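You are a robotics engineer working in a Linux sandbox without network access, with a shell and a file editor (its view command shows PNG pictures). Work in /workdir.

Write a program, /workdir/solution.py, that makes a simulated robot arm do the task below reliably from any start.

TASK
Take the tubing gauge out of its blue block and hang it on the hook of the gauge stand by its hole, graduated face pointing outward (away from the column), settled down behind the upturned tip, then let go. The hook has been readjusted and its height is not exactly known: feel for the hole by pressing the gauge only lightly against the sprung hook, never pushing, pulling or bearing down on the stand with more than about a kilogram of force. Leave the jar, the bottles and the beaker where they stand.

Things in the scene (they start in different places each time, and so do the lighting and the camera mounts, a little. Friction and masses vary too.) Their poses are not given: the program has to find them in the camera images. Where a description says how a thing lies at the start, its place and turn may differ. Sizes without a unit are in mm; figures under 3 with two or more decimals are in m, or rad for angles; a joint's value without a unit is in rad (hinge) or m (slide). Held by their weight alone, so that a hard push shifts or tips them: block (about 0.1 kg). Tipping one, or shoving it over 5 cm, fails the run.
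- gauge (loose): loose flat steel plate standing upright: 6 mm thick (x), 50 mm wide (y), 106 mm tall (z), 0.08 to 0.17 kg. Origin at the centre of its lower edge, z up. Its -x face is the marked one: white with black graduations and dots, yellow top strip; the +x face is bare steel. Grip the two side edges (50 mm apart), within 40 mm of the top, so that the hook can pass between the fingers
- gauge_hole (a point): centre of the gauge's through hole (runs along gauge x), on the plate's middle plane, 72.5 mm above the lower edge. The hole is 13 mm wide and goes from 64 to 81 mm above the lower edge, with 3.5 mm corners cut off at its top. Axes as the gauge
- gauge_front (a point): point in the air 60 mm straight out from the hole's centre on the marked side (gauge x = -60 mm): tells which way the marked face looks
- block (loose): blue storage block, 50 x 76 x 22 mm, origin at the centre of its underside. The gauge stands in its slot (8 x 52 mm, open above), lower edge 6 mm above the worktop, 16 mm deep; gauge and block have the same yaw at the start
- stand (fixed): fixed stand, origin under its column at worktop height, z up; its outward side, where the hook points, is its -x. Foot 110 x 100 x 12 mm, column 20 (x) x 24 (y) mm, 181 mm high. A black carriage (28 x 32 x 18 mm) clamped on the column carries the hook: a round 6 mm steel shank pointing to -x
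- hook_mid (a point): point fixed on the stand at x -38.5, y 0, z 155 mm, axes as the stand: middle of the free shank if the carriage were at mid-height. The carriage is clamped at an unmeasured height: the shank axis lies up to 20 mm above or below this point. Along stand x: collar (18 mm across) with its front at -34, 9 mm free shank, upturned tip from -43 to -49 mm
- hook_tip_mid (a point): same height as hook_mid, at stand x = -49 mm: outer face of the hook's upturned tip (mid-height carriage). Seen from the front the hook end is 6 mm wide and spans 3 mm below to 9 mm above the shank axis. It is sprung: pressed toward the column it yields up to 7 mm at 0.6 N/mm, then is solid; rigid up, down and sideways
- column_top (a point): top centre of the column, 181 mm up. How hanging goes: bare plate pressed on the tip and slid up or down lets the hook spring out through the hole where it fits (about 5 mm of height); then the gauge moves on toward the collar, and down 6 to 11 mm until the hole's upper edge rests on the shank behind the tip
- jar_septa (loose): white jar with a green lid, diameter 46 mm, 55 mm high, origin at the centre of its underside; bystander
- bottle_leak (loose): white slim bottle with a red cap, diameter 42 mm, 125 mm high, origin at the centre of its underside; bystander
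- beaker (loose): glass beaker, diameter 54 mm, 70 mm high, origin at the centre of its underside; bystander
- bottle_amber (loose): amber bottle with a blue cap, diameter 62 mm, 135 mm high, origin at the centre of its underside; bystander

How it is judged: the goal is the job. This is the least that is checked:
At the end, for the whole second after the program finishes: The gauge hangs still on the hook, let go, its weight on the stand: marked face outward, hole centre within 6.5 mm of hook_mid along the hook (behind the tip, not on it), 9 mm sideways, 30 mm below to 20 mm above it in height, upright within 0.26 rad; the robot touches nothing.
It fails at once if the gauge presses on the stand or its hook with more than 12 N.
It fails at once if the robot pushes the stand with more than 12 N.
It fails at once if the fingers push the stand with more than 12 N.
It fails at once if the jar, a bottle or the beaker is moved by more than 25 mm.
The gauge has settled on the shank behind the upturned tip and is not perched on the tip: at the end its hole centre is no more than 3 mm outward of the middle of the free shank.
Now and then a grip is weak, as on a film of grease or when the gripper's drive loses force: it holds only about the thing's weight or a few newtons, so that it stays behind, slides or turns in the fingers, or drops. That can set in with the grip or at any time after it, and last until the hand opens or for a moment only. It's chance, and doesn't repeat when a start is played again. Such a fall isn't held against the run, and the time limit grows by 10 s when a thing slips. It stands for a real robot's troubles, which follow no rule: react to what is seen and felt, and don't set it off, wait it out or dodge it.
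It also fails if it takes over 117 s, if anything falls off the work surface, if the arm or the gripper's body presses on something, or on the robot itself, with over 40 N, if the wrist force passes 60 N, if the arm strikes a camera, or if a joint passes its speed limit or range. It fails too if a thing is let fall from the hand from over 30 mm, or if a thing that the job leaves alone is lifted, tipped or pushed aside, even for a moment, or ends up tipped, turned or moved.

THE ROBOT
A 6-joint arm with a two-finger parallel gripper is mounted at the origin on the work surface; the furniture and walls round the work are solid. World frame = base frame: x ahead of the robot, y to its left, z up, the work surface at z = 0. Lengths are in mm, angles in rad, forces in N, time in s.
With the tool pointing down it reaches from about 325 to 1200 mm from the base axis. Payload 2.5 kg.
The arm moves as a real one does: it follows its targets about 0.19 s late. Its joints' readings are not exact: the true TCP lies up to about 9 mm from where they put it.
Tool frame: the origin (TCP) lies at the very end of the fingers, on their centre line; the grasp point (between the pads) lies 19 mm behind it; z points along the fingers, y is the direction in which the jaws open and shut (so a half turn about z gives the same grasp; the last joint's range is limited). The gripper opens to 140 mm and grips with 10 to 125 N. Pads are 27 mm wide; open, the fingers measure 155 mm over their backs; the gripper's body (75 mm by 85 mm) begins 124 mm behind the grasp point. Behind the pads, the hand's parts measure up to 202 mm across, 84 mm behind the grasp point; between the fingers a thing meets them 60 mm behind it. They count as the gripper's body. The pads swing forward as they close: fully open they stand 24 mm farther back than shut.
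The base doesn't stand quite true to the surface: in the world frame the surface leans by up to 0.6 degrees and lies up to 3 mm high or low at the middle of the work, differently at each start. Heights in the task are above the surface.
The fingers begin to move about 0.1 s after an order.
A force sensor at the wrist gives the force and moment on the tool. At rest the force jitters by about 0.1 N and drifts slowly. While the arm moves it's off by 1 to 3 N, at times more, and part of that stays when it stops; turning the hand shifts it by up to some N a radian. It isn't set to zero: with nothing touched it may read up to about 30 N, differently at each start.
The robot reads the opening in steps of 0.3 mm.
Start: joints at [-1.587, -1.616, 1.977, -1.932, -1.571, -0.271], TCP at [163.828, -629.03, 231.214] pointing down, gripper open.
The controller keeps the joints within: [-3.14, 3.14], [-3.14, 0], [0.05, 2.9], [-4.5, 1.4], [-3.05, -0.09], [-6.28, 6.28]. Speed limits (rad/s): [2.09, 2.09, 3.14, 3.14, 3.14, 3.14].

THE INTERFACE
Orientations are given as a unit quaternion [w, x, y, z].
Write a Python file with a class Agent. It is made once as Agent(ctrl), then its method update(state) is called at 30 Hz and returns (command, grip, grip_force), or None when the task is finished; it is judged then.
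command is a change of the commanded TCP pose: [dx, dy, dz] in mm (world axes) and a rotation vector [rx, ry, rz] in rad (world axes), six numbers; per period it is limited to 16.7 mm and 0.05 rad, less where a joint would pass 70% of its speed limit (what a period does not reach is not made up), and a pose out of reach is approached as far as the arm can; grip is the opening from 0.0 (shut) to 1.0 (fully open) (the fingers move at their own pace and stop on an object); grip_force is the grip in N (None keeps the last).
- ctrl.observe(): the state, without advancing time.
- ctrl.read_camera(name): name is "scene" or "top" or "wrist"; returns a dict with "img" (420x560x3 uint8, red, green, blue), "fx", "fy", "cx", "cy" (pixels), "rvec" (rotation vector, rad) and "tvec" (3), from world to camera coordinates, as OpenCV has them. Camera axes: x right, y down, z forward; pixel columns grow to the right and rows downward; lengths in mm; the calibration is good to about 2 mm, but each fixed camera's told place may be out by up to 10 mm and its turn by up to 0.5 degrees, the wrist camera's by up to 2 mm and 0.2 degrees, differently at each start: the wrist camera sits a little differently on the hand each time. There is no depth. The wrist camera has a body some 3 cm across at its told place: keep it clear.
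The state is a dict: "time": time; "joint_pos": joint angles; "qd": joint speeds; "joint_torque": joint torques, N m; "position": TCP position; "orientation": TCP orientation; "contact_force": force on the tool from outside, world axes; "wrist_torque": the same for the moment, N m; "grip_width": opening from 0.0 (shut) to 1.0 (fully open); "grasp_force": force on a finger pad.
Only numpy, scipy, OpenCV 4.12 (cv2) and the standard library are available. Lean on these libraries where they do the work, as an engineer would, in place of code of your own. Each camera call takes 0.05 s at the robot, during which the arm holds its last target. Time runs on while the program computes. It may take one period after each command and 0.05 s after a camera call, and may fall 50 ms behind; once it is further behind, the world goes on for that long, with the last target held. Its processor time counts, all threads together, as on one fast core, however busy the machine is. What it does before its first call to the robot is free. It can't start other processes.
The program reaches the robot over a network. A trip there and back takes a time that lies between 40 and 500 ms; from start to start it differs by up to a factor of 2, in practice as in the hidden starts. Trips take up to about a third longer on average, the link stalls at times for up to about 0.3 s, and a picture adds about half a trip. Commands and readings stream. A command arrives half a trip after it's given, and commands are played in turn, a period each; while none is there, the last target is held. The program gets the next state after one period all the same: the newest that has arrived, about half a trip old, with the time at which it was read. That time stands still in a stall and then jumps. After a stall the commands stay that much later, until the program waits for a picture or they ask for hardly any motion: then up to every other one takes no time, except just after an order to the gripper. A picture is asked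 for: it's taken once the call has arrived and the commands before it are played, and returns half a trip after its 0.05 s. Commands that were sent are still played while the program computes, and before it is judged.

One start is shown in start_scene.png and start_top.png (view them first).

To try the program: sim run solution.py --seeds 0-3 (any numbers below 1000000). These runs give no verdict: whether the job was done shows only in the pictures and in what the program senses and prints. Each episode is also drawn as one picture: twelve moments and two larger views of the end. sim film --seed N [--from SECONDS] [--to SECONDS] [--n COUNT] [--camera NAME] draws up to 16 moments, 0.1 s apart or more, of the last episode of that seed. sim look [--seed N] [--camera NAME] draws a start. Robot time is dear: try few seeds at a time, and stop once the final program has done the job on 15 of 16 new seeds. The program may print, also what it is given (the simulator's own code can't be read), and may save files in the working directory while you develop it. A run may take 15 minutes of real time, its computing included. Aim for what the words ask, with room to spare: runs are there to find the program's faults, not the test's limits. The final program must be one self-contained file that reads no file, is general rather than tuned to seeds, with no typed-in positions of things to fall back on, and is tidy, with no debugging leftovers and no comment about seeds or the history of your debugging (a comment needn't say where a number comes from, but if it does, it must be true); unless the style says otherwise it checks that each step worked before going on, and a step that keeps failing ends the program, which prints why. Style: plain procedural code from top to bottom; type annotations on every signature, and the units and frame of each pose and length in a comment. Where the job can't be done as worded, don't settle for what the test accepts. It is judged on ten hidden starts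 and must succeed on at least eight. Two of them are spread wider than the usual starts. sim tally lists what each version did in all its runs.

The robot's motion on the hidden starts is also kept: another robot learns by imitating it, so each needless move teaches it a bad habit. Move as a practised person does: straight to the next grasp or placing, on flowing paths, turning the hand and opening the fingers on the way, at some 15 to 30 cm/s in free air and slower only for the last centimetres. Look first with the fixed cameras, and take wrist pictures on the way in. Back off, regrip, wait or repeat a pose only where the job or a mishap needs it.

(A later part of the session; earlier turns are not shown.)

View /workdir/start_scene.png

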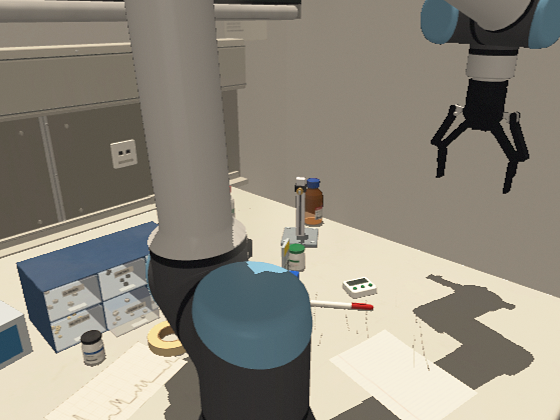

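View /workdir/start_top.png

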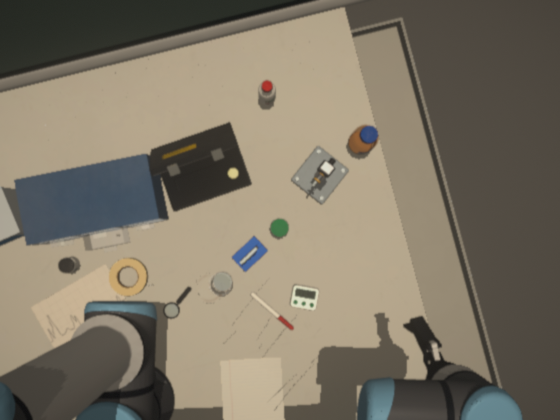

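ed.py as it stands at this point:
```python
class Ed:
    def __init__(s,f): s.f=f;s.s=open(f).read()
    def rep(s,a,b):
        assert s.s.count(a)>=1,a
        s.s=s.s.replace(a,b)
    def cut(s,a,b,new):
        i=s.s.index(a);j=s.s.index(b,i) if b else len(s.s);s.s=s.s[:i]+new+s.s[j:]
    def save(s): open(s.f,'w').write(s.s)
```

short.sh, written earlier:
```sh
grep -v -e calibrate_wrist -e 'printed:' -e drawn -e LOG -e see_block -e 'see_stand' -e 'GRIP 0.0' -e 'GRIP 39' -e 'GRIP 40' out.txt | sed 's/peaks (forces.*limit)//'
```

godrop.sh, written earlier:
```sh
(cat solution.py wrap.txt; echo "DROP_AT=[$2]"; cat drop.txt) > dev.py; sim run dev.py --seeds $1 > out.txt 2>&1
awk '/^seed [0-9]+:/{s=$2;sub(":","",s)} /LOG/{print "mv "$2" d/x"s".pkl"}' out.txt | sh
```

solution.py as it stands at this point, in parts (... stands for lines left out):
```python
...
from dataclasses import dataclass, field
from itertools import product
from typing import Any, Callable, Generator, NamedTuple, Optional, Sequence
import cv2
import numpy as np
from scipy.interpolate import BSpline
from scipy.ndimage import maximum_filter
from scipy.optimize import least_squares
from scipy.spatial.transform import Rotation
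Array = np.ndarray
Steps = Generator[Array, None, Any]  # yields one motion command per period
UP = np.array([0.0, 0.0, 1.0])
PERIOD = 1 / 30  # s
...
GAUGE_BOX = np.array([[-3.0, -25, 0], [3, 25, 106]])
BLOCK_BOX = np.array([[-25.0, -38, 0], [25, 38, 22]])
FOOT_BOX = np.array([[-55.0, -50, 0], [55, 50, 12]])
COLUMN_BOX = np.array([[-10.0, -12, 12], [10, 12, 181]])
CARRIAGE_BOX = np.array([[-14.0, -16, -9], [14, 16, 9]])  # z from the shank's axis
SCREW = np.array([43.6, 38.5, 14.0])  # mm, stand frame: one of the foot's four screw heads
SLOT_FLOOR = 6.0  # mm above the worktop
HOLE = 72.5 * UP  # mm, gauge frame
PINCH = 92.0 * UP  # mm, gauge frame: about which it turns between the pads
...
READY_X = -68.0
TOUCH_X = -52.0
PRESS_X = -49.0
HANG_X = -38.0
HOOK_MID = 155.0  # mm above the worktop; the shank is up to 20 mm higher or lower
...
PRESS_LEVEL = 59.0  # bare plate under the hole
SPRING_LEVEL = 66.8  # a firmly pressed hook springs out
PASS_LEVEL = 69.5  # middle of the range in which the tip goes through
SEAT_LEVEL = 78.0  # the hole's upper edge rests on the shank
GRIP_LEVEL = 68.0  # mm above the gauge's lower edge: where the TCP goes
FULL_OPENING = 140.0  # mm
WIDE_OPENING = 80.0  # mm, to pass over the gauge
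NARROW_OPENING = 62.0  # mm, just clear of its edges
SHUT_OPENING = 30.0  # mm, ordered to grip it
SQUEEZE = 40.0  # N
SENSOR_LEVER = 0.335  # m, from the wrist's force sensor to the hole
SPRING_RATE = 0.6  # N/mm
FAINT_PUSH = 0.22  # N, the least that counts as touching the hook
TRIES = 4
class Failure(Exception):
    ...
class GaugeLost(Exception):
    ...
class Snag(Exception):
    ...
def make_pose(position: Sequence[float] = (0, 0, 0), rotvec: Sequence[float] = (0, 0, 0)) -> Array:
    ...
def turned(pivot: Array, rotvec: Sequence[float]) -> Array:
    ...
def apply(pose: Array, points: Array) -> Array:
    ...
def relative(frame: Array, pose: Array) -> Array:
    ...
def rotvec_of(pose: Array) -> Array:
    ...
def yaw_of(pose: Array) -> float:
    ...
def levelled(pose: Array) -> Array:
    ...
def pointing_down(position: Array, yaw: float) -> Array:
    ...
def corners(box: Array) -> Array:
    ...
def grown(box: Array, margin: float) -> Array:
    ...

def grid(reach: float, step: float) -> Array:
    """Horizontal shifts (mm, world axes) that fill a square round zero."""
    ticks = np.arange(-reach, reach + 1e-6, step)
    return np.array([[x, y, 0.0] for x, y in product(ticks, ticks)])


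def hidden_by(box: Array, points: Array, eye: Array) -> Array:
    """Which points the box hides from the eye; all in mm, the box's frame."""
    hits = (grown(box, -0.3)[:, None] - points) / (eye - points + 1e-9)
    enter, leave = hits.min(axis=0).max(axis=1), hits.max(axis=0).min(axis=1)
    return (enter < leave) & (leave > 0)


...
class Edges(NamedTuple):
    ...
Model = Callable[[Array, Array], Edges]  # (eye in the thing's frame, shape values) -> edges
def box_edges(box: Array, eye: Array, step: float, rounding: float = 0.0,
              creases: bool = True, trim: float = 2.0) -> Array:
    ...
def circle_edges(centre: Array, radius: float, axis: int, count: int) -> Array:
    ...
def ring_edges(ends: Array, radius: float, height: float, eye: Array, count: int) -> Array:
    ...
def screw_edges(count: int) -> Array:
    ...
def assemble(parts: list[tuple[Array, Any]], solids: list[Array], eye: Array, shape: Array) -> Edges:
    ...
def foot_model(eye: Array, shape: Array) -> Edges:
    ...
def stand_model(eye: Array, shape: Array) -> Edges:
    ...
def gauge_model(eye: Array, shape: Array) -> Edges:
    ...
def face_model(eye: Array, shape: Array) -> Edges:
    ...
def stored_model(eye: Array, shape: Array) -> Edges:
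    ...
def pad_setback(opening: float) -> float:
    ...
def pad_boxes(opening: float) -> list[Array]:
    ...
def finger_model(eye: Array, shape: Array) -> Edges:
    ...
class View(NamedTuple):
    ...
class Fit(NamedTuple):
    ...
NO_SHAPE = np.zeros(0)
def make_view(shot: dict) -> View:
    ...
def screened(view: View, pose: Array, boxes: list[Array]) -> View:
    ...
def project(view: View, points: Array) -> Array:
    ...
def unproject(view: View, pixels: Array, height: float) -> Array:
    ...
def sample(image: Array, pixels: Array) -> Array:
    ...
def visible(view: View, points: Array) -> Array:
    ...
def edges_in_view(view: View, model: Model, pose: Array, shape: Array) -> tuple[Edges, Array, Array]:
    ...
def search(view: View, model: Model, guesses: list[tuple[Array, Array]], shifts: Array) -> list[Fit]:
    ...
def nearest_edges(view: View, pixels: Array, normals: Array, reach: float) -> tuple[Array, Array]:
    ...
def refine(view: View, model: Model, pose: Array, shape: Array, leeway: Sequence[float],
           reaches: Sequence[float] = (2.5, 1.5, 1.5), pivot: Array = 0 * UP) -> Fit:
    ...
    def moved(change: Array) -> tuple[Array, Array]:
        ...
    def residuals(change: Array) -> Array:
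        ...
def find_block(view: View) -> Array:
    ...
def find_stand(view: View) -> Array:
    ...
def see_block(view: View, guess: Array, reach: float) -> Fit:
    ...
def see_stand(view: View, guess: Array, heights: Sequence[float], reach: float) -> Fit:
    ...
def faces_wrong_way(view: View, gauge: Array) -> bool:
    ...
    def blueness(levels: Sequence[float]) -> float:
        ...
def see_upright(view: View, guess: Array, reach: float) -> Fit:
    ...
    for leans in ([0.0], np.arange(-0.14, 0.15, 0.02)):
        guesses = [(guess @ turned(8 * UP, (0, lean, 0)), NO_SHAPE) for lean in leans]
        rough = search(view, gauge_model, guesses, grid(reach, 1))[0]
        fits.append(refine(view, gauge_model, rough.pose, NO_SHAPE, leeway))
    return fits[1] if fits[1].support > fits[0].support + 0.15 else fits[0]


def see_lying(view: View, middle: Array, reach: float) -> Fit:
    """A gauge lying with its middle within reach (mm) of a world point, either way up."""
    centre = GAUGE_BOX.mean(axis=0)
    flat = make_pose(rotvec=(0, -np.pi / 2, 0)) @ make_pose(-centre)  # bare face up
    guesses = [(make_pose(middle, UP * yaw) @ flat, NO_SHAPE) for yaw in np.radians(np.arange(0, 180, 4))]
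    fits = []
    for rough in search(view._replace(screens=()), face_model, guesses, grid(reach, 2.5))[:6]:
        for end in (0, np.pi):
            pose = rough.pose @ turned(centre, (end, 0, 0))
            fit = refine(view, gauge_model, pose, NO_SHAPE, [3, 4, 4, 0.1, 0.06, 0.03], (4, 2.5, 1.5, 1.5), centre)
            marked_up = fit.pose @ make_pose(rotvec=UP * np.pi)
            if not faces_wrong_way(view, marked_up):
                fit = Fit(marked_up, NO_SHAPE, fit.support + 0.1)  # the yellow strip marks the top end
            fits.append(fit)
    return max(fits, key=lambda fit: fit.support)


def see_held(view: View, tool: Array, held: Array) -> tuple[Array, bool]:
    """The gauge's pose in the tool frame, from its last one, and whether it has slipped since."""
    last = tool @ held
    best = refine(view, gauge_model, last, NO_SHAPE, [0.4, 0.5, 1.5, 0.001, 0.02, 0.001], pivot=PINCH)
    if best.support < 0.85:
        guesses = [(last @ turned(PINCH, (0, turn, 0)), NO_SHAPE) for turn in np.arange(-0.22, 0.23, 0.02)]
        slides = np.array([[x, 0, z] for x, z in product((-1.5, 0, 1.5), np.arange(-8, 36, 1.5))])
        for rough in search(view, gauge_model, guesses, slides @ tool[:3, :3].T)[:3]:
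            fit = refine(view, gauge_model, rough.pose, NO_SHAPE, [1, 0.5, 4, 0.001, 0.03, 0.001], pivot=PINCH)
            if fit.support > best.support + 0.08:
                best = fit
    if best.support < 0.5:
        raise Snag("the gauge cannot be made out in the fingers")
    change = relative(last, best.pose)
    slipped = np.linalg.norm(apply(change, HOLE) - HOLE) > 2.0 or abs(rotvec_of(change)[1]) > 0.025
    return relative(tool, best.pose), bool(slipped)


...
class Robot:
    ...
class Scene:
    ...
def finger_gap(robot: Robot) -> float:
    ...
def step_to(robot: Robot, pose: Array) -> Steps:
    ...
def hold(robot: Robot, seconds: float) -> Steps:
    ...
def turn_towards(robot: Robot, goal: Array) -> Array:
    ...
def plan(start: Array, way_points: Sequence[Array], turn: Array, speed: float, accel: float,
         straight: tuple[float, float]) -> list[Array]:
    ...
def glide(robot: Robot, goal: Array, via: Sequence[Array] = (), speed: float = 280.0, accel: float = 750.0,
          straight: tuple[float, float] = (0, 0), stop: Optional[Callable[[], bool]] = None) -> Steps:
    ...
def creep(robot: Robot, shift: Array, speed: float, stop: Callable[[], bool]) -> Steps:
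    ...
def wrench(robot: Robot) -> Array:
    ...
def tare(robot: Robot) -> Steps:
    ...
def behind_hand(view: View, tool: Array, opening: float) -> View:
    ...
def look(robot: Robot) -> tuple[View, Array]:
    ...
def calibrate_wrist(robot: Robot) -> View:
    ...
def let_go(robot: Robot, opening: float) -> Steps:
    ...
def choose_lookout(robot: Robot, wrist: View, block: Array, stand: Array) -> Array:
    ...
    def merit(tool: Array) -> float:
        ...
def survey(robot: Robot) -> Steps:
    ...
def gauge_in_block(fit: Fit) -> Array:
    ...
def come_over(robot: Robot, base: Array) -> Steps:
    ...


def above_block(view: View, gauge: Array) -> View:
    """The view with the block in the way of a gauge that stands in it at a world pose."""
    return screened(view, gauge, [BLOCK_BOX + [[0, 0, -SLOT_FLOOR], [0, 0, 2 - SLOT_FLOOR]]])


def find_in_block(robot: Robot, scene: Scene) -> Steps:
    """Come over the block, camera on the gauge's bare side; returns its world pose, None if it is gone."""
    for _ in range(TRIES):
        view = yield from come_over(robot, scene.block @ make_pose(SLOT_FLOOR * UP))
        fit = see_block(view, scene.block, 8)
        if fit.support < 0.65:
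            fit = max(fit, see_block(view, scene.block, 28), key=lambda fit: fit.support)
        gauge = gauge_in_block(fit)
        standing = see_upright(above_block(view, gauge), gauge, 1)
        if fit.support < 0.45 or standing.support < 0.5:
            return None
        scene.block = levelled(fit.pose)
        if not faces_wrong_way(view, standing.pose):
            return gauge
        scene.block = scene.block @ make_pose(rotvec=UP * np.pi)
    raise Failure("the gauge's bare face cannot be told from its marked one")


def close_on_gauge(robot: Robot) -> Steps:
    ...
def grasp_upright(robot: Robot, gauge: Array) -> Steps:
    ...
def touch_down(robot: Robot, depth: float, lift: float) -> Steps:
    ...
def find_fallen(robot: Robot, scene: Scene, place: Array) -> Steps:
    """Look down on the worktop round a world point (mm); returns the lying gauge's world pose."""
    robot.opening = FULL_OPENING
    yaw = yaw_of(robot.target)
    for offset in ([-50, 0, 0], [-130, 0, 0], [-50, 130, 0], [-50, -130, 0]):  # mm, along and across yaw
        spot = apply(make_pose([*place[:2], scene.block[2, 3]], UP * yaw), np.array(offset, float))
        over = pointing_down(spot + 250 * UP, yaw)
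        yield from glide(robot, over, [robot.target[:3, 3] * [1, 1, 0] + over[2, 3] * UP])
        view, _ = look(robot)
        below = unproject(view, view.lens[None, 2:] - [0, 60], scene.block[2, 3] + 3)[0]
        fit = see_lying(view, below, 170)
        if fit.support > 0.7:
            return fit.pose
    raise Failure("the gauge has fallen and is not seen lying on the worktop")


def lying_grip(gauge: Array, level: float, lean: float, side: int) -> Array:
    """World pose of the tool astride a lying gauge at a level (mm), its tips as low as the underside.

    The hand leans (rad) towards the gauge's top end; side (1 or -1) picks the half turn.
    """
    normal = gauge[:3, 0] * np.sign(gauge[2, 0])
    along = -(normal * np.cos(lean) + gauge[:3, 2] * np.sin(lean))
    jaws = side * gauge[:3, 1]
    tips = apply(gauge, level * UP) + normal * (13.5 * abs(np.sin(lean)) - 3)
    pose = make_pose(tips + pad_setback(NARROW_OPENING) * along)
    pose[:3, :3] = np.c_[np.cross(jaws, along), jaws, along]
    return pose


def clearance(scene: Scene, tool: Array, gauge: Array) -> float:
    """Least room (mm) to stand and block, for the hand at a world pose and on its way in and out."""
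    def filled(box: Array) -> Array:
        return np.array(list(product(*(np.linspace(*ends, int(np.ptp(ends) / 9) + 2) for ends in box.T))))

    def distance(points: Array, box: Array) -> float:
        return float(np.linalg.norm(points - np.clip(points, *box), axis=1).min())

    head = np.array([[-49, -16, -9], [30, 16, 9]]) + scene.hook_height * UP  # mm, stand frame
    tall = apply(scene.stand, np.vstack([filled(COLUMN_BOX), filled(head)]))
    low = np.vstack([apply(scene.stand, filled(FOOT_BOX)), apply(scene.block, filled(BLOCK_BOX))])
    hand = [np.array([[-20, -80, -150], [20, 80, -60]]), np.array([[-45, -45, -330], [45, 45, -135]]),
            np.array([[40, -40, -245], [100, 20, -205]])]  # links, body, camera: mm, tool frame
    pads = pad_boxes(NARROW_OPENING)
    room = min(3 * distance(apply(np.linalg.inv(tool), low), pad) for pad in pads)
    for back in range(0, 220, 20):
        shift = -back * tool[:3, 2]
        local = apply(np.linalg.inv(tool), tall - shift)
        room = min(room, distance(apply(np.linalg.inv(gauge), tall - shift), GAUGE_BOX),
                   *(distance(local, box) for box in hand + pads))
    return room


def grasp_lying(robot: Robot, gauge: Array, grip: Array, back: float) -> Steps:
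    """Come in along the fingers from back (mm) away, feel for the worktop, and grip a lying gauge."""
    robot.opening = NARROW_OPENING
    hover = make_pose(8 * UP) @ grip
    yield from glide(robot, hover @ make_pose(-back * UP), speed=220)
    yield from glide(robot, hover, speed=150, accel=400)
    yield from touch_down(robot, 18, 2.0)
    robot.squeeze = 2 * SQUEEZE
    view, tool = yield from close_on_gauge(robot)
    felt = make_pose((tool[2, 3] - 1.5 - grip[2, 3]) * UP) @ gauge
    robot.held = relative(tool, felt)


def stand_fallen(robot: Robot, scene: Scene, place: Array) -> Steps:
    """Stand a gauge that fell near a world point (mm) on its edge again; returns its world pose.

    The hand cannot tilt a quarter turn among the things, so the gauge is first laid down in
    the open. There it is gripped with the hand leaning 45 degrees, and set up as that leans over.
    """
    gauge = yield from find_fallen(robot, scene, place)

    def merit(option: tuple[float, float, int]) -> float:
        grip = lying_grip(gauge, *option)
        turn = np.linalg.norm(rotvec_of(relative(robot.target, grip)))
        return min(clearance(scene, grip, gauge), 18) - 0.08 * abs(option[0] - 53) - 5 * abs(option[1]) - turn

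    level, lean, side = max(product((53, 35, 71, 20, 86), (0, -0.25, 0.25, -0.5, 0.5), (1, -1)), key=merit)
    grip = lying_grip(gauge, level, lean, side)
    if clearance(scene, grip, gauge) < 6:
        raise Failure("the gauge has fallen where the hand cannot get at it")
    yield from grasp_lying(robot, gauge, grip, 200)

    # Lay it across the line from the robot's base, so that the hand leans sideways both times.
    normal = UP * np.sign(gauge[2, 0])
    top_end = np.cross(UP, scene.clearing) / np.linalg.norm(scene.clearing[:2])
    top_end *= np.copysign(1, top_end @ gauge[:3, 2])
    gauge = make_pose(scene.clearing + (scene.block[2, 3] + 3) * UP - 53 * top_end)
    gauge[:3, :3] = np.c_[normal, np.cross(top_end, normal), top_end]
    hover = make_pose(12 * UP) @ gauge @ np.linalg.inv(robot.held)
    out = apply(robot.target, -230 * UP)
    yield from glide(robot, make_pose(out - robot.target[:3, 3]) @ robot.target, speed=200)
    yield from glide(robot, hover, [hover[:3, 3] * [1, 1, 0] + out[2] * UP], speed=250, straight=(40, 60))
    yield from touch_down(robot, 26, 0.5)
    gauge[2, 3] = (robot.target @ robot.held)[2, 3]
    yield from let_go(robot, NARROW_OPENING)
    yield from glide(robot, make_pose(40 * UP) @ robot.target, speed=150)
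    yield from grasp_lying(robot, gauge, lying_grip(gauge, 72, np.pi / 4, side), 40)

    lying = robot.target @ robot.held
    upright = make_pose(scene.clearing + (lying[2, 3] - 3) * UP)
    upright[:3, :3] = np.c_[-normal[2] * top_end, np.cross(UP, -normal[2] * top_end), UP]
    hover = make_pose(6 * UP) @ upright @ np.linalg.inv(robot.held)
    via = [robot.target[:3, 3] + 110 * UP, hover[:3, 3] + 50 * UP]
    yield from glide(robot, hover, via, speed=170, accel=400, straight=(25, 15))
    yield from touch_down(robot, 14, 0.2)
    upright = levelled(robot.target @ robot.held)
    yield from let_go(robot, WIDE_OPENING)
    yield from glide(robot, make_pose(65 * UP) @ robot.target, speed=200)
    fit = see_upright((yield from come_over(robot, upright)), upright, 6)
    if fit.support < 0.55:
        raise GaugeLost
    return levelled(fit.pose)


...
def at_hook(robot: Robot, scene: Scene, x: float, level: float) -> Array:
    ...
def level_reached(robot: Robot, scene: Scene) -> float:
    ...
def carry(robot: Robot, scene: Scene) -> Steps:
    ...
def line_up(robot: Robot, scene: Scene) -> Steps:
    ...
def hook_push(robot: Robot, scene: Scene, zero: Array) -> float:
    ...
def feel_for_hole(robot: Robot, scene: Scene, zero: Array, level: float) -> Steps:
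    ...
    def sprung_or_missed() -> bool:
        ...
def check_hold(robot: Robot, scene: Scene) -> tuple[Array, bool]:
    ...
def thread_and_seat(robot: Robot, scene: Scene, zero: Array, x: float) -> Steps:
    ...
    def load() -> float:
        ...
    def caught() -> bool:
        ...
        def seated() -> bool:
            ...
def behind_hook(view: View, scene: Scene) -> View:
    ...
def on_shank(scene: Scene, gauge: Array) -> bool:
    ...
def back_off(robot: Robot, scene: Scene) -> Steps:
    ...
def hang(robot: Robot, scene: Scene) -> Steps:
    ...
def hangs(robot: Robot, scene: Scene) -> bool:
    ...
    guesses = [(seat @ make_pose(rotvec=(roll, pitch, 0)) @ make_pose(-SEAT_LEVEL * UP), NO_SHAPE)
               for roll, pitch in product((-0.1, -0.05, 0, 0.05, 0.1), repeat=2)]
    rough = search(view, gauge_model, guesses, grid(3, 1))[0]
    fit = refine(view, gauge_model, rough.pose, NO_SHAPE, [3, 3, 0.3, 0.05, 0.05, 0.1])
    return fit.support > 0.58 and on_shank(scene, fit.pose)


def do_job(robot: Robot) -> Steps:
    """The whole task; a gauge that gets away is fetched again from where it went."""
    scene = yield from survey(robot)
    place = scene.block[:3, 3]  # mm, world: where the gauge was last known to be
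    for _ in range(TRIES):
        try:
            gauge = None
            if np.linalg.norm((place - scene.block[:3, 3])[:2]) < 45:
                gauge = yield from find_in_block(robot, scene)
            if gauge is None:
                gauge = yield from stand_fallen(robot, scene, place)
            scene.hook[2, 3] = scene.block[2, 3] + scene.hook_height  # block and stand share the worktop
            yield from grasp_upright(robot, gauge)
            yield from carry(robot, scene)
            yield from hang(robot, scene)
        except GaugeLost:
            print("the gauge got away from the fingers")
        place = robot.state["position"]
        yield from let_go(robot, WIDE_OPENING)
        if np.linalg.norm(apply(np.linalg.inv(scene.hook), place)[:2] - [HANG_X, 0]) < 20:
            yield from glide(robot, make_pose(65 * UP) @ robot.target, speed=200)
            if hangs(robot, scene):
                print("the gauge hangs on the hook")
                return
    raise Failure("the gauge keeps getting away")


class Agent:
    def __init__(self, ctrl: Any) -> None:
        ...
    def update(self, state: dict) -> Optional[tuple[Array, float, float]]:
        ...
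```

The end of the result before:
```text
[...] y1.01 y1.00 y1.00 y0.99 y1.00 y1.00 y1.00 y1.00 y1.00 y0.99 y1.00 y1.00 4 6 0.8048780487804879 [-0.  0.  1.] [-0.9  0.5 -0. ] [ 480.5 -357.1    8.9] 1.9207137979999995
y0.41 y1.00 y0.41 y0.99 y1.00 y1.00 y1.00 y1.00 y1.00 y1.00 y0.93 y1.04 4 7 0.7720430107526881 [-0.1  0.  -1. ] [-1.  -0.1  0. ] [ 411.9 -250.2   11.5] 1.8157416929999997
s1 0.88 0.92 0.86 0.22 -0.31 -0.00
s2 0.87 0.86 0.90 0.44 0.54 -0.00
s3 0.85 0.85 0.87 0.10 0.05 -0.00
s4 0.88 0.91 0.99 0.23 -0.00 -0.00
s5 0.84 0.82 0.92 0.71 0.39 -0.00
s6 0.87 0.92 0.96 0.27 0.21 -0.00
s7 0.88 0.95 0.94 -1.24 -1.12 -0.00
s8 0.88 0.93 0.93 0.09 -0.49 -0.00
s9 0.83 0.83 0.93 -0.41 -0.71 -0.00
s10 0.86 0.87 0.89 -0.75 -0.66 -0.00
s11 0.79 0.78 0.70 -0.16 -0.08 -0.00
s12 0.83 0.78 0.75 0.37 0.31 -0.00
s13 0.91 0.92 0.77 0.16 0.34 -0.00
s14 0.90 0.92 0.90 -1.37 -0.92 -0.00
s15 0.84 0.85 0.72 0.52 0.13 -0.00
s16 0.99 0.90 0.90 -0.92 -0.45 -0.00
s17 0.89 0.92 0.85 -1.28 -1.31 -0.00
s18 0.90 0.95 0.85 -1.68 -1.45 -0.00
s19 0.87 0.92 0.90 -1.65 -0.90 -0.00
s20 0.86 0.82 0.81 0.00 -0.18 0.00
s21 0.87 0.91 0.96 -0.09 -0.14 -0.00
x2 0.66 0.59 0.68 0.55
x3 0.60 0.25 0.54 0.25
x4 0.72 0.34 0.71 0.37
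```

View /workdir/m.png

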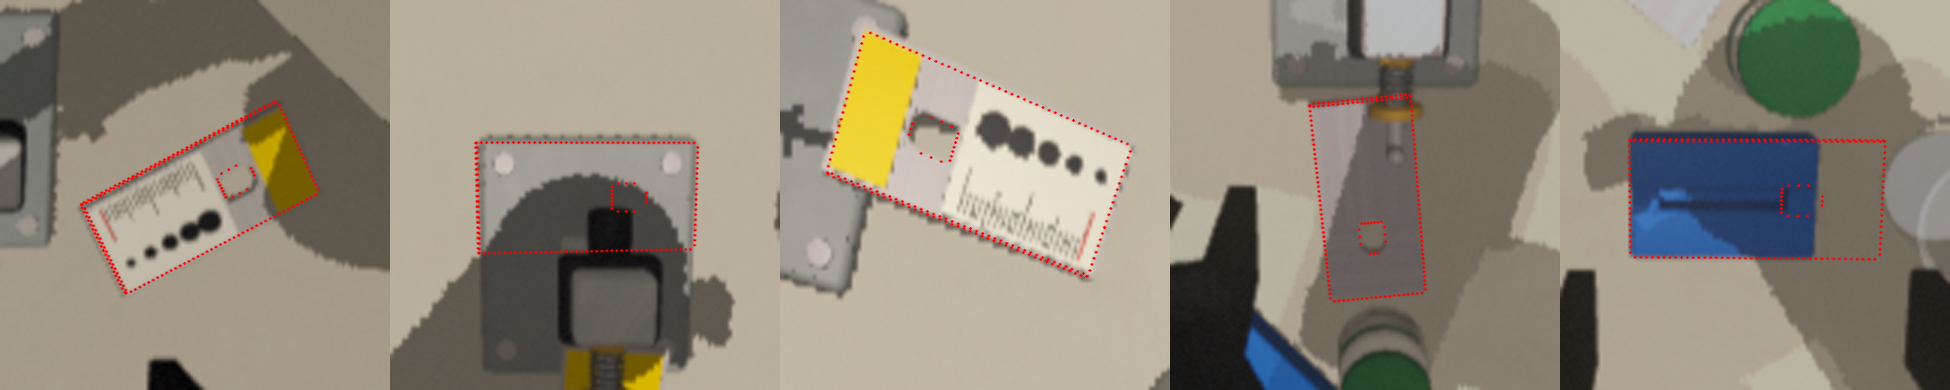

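```bash
cd /workdir; python3 - <<'E'
from ed import Ed
e=Ed('part_a.py')
e.cut("def see_lying","def see_held",'''def see_lying(view: View, middles: Array) -> Fit:
    """A gauge lying flat, either way up, with its middle near one of the world points (mm)."""
    centre = GAUGE_BOX.mean(axis=0)
    flat = make_pose(rotvec=(0, -np.pi / 2, 0)) @ make_pose(-centre)  # bare face up
    origin = middles.mean(axis=0)
    guesses = [(make_pose(origin, UP * yaw) @ flat, NO_SHAPE) for yaw in np.radians(np.arange(0, 180, 4))]
    fits = []
    for rough in search(view._replace(screens=()), face_model, guesses, middles - origin)[:6]:
        for end in (0, np.pi):
            pose = rough.pose @ turned(centre, (end, 0, 0))
            fit = refine(view, gauge_model, pose, NO_SHAPE, [1, 4, 4, 0.1, 1e-4, 1e-4], (4, 2.5, 1.5, 1.5), centre)
            marked_up = fit.pose @ make_pose(rotvec=UP * np.pi)
            if not faces_wrong_way(view, marked_up):
                fit = Fit(marked_up, NO_SHAPE, fit.support + 0.1)  # the yellow strip marks the top end
            fits.append(fit)
    return max(fits, key=lambda fit: fit.support)


''')
e.rep('''def hidden_by''','''def distances(box: Array, points: Array) -> Array:
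    """How far each point is outside a box; mm, the box's frame."""
    return np.linalg.norm(points - np.clip(points, *box), axis=1)


def hidden_by''')
e.save()
e=Ed('part_b.py')
e.cut("        below = unproject(","def lying_grip",'''        middles = unproject(view, view.lens[None, 2:] - [0, 60], scene.block[2, 3] + 3) + grid(170, 2.5)
        for pose, box, margin in ((scene.stand, FOOT_BOX, 0), (scene.block, BLOCK_BOX, 20)):
            middles = middles[distances(box * [1, 1, 0], apply(np.linalg.inv(pose), middles) * [1, 1, 0]) > margin]
        fit = see_lying(view, middles)
        if fit.support > 0.7:
            return fit.pose
    raise Failure("the gauge has fallen and is not seen lying on the worktop")


''')
e.rep('''    def distance(points: Array, box: Array) -> float:
        return float(np.linalg.norm(points - np.clip(points, *box), axis=1).min())

''','')
e.rep("min(3 * distance(apply(np.linalg.inv(tool), low), pad) for pad in pads)","min(3 * distances(pad, apply(np.linalg.inv(tool), low)).min() for pad in pads)")
e.rep('''distance(apply(np.linalg.inv(gauge), tall - shift), GAUGE_BOX),
                   *(distance(local, box) for box in hand + pads))''','''distances(GAUGE_BOX, apply(np.linalg.inv(gauge), tall - shift)).min(),
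                   *(distances(box, local).min() for box in hand + pads))''')
e.cut("def grasp_lying","def stand_fallen",'''def grasp_lying(robot: Robot, gauge: Array, style: tuple[float, float, int], back: float) -> Steps:
    """Grip a gauge lying near a world pose, coming in from back (mm) behind lying_grip(gauge, *style)."""
    robot.opening = NARROW_OPENING
    yield from glide(robot, lying_grip(gauge, *style) @ make_pose(-back * UP), speed=220)
    fit = see_lying(look(robot)[0], apply(gauge, GAUGE_BOX.mean(axis=0)) + grid(20, 2))
    if fit.support > 0.65 and np.linalg.norm(rotvec_of(relative(gauge, fit.pose))) < 0.5:
        gauge = fit.pose
    grip = lying_grip(gauge, *style)
    yield from glide(robot, make_pose(9 * UP) @ grip, [apply(grip, -0.5 * back * UP) + 9 * UP], speed=150, accel=400)
    yield from touch_down(robot, 22, 2.0)
    robot.squeeze = 2 * SQUEEZE
    yield from close_on_gauge(robot)
    robot.held = relative(make_pose(1.5 * UP) @ grip, gauge)  # the touch has put the tips just off the worktop


''')
e.rep('''    level, lean, side = max(product((53, 35, 71, 20, 86), (0, -0.25, 0.25, -0.5, 0.5), (1, -1)), key=merit)
    grip = lying_grip(gauge, level, lean, side)
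    if clearance(scene, grip, gauge) < 6:''','''    style = max(product((53, 35, 71, 20, 86), (0, -0.25, 0.25, -0.5, 0.5), (1, -1)), key=merit)
    if clearance(scene, lying_grip(gauge, *style), gauge) < 6:''')
e.rep("grasp_lying(robot, gauge, grip, 200)","grasp_lying(robot, gauge, style, 200)")
e.rep("grasp_lying(robot, gauge, lying_grip(gauge, 72, np.pi / 4, side), 40)","grasp_lying(robot, gauge, (72, np.pi / 4, style[2]), 70)")
e.rep('''    yield from let_go(robot, NARROW_OPENING)
    yield from glide(robot, make_pose(40 * UP) @ robot.target, speed=150)''','''    yield from let_go(robot, NARROW_OPENING)
    yield from glide(robot, make_pose(30 * UP) @ robot.target, speed=150)''')
e.rep('''    hover = make_pose(12 * UP) @ gauge''','''    hover = make_pose(16 * UP) @ gauge''');e.rep("touch_down(robot, 26, 0.5)","touch_down(robot, 30, 0.5)")
e.rep("    gauge[2, 3] = (robot.target @ robot.held)[2, 3]\n","")
e.rep('''def find_in_block(robot: Robot, scene: Scene) -> Steps:
    """Come over the block, camera on the gauge's bare side; returns its world pose, None if it is gone."""''','''def find_in_block(robot: Robot, scene: Scene, proof: float) -> Steps:
    """Come over the block, camera on the gauge's bare side; returns the gauge's world pose.

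    Returns None if less than the share proof of its outline is seen there.
    """''')
e.rep("standing.support < 0.5:","standing.support < proof:")
e.cut("def do_job","            scene.hook[2, 3] = scene.block",'''def do_job(robot: Robot) -> Steps:
    """The whole task; a gauge that gets away is fetched again from where it went."""
    scene = yield from survey(robot)
    place = scene.block[:3, 3]  # mm, world: where the gauge was last known to be
    try_block = True
    for attempt in range(TRIES):
        try:
            gauge = None
            if try_block:
                gauge = yield from find_in_block(robot, scene, 0.66 if attempt else 0.4)
            if gauge is None:
                gauge = yield from stand_fallen(robot, scene, place)
''')
e.rep('''        place = robot.state["position"]
''','''        place = robot.state["position"]
        try_block = robot.held is not None and np.linalg.norm((place - scene.block[:3, 3])[:2]) < 45
''')
e.save()
w=Ed('wrap.txt');w.rep("see_lying(view,m,r)","see_lying(view,m)");w.rep("_sl(view,m,r)","_sl(view,m)");w.save()
E
cat part_a.py part_b.py > solution.py; bash godrop.sh 2-4 70; bash short.sh
```

```text
seed 2: ran (55.56 s, 12.66 s of it while the program computed)
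  : {'wrist_N': 46.23, 'joint_speed': 0.44}
     4.89   see_upright [ 439.08 -214.84    7.16] -134.7 [] 0.86
     4.89   see_upright [ 440.14 -213.56    7.16] -134.7 [] 0.88
     6.58   see_upright [ 439.67 -215.44    7.16] -134.7 [] 0.87
     6.58   see_upright [ 439.67 -215.44    7.16] -134.7 [] 0.87
     8.91 DROP ordered 70
     9.46   held [ 1.11 -0.2  -9.31] pitch 0.7 True ['0.55', '0.87', '0.84', '0.85']
    going at the hook again: the gauge cannot be made out in the fingers
    the gauge got away from the fingers
    12.04   lying [ 426.65 -568.43    3.31] [-0. -0. -1.] [-0.07 -1.    0.  ] 0.78 ['0.62', '0.55', '0.53', '0.64', '0.68', '0.59', '0.56', '0.53', '0.62', '0.65', '0.32', '0.31']
    15.85   lying [ 428.42 -567.54    1.27] [ 0. -0. -1.] [-0.04 -1.    0.  ] 0.69 ['0.51', '0.54', '0.57', '0.55', '0.59', '0.51', '0.59', '0.56', '0.56', '0.51', '0.35', '0.29']
    20.25   GRIP 4.7 gap 62.0
    20.38   GRIP 10.1 gap 62.0
    20.41   touch after 4.1 of 22 [-1.17 -1.29  2.09 -2.37 -1.57  0.44]
    20.48   GRIP 14.4 gap 62.0
    20.57   GRIP 18.7 gap 62.0
    20.74   GRIP 10.8 gap 62.0
    20.78   GRIP 2.8 gap 62.0
    the gauge got away from the fingers
    21.35   GRIP 79.7 gap 45.0
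    21.64   GRIP 18.9 gap 49.0
    23.38   lying [ 427.5  -567.27    2.12] [ 0. -0. -1.] [-0.03 -1.    0.  ] 0.63 ['0.53', '0.49', '0.47', '0.50', '0.53', '0.46', '0.51', '0.44', '0.38', '0.37', '0.39', '0.41']
    26.32   lying [ 430.51 -567.33    2.21] [ 0.  0. -1.] [-0.01 -1.   -0.  ] 0.56 ['0.43', '0.46', '0.39', '0.47', '0.46', '0.48', '0.39', '0.37', '0.28', '0.26', '0.30', '0.27']
    29.65   lying [ 431.24 -568.65    4.91] [-0.  0. -1.] [-0.01 -1.   -0.  ] 0.87 ['0.77', '0.77', '0.70', '0.70', '0.68', '0.66', '0.58', '0.58', '0.69', '0.66', '0.52', '0.52']
    33.05   lying [ 427.15 -566.72    1.96] [-0. -0. -1.] [-0.03 -1.    0.  ] 0.70 ['0.59', '0.56', '0.59', '0.56', '0.58', '0.56', '0.55', '0.52', '0.60', '0.36', '0.46', '0.42']
    37.54   GRIP 4.6 gap 62.0
    37.59   touch after 4.8 of 22 [-1.17 -1.29  2.09 -2.37 -1.57  0.43]
    37.81   GRIP 15.9 gap 62.0
    38.08   GRIP 4.5 gap 62.0
    the gauge got away from the fingers
    39.72   GRIP 46.4 gap 46.9
    39.74   GRIP 80.0 gap 44.8
    40.03   GRIP 18.8 gap 49.0
    41.82   lying [ 429.08 -567.65    2.26] [ 0. -0. -1.] [-0.03 -1.    0.  ] 0.64 ['0.49', '0.43', '0.46', '0.44', '0.47', '0.47', '0.46', '0.47', '0.54', '0.42', '0.37', '0.43']
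    44.92   lying [ 429.26 -569.73    5.14] [ 0. -0. -1.] [-0.04 -1.    0.  ] 0.81 ['0.49', '0.47', '0.71', '0.64', '0.48', '0.47', '0.39', '0.35', '0.26', '0.22', '0.06', '0.06']
    48.17   lying [ 428.07 -568.1     2.64] [ 0. -0. -1.] [-0.02 -1.    0.  ] 0.73 ['0.49', '0.53', '0.49', '0.61', '0.58', '0.61', '0.63', '0.59', '0.58', '0.60', '0.45', '0.35']
    52.87   GRIP 5.9 gap 62.0
    52.97   GRIP 10.2 gap 62.0
    53.00   touch after 5.5 of 22 [-1.17 -1.29  2.09 -2.37 -1.57  0.42]
    53.07   GRIP 14.5 gap 62.0
    53.20   GRIP 4.9 gap 62.0
    53.23   GRIP 0.1 gap 62.0
    the gauge got away from the fingers
    53.75   GRIP 29.3 gap 48.5
    53.79   GRIP 80.4 gap 44.8
    stopped: the gauge keeps getting away
seed 3: stopped at 23.64 s: the force at the wrist passed 60 N (23.64 s, 2.73 s of it while the program computed)
  : {'wrist_N': 64.34, 'joint_speed': 0.41}
     4.93   see_upright [ 408.62 -262.67    7.23] -87.7 [] 0.85
     4.93   see_upright [ 408.62 -262.67    7.23] -87.7 [] 0.85
     7.88   see_upright [ 409.67 -262.89    7.23] -87.7 [] 0.80
     7.88   see_upright [ 409.67 -262.89    7.23] -87.7 [] 0.80
    10.40   held [0.21 0.43 0.35] pitch -0.1 False ['0.84', '0.85', '0.85', '0.84']
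    10.68 DROP ordered 70
    the gauge got away from the fingers
    12.89   hangs [ 512.45 -432.94   75.13] -13.4 [] 0.20
    14.07   lying [ 568.82 -319.7     0.75] [-0. -0. -1.] [ 0.69  0.73 -0.  ] 0.75 ['0.63', '0.64', '0.62', '0.65', '0.62', '0.63', '0.66', '0.65', '0.40', '0.40', '0.53', '0.53']
    17.86   lying [ 569.23 -324.83   -1.65] [ 0.  0. -1.] [0.7  0.72 0.  ] 0.65 ['0.54', '0.55', '0.54', '0.55', '0.57', '0.52', '0.56', '0.55', '0.23', '0.28', '0.41', '0.42']
    21.89   GRIP 4.4 gap 62.0
    22.02   GRIP 9.4 gap 62.0
    22.06   touch after 2.8 of 22 [-0.78 -1.37  2.2  -2.4  -1.57 -1.59]
    22.12   GRIP 13.4 gap 62.0
    22.32   GRIP 6.0 gap 62.0
    22.35   GRIP 1.3 gap 62.0
    the gauge got away from the fingers
    22.93   GRIP 79.4 gap 44.8
    23.31   GRIP 42.4 gap 47.4
    23.44   GRIP 5.7 gap 78.4
seed 4: ran (43.23 s, 6.57 s of it while the program computed)
  : {'wrist_N': 17.94, 'joint_speed': 0.41}
     4.67   see_upright [ 426.35 -251.12   11.3 ] -82.8 [] 0.92
     4.67   see_upright [ 426.63 -252.55   11.29] -82.8 [] 0.92
     6.33   GRIP 3.5 gap 49.8
     7.29   see_upright [ 426.6  -251.87   11.3 ] -82.8 [] 0.96
     7.29   see_upright [ 426.6  -251.87   11.3 ] -82.8 [] 0.96
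     9.37   held [0.25 0.27 0.77] pitch -0.2 False ['0.97']
     9.89 DROP ordered 70
    the gauge got away from the fingers
    11.80   hangs [ 540.53 -397.3    81.29] -32.1 [] 0.31
    12.82   lying [ 539.59 -363.76    7.18] [ 0.  0. -1.] [ 1.   -0.05  0.  ] 0.79 ['0.68', '0.61', '0.68', '0.62', '0.65', '0.64', '0.66', '0.64', '0.29', '0.31', '0.63', '0.69']
    16.17   lying [ 549.08 -368.74    6.29] [-0. -0. -1.] [ 0.99 -0.11 -0.  ] 0.72 ['0.62', '0.55', '0.62', '0.54', '0.40', '0.50', '0.60', '0.55', '0.28', '0.29', '0.30', '0.34']
    20.49   GRIP 4.2 gap 62.0
    20.57   touch after 4.1 of 22 [-1.15 -1.47  2.53 -2.9  -1.15 -0.98]
    20.64   GRIP 8.7 gap 62.0
    20.74   GRIP 2.7 gap 62.0
    20.93   GRIP 68.1 gap 45.6
    the gauge got away from the fingers
    21.27   GRIP 79.7 gap 44.8
    21.53   GRIP 41.1 gap 47.4
    23.31   lying [ 539.69 -365.29    7.16] [ 0.  0. -1.] [ 0.99 -0.11  0.  ] 0.84 ['0.71', '0.64', '0.74', '0.56', '0.66', '0.65', '0.66', '0.65', '0.64', '0.72', '0.65', '0.65']
    26.41   lying [ 548.78 -369.51    6.61] [-0. -0. -1.] [ 0.99 -0.1  -0.  ] 0.76 ['0.66', '0.60', '0.64', '0.62', '0.46', '0.45', '0.64', '0.61', '0.29', '0.30', '0.33', '0.33']
    30.73   GRIP 4.5 gap 62.0
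    30.78   touch after 3.9 of 22 [-1.15 -1.48  2.52 -2.88 -1.14 -0.99]
    31.01   GRIP 0.3 gap 62.0
    31.14   GRIP 67.1 gap 45.3
    the gauge got away from the fingers
    31.46   GRIP 79.5 gap 44.8
    31.75   GRIP 41.4 gap 47.2
    33.49   lying [ 539.16 -365.75    6.93] [ 0.  0. -1.] [ 1.   -0.08  0.  ] 0.84 ['0.71', '0.64', '0.74', '0.62', '0.66', '0.71', '0.65', '0.64', '0.64', '0.64', '0.65', '0.64']
    36.50   lying [ 548.06 -369.91    6.31] [-0. -0. -1.] [ 1.   -0.08 -0.  ] 0.72 ['0.60', '0.60', '0.62', '0.57', '0.54', '0.56', '0.27', '0.26', '0.54', '0.51', '0.30', '0.27']
    40.76   touch after 3.3 of 22 [-1.16 -1.48  2.52 -2.87 -1.13 -1.02]
    40.76   GRIP 4.8 gap 62.0
    41.04   GRIP 0.3 gap 62.0
    the gauge got away from the fingers
    41.51   GRIP 21.5 gap 48.2
    41.53   GRIP 79.1 gap 44.5
    stopped: the gauge keeps getting away
    41.77   GRIP 41.5 gap 47.2
      peak force at hook 1.6
3 run
```

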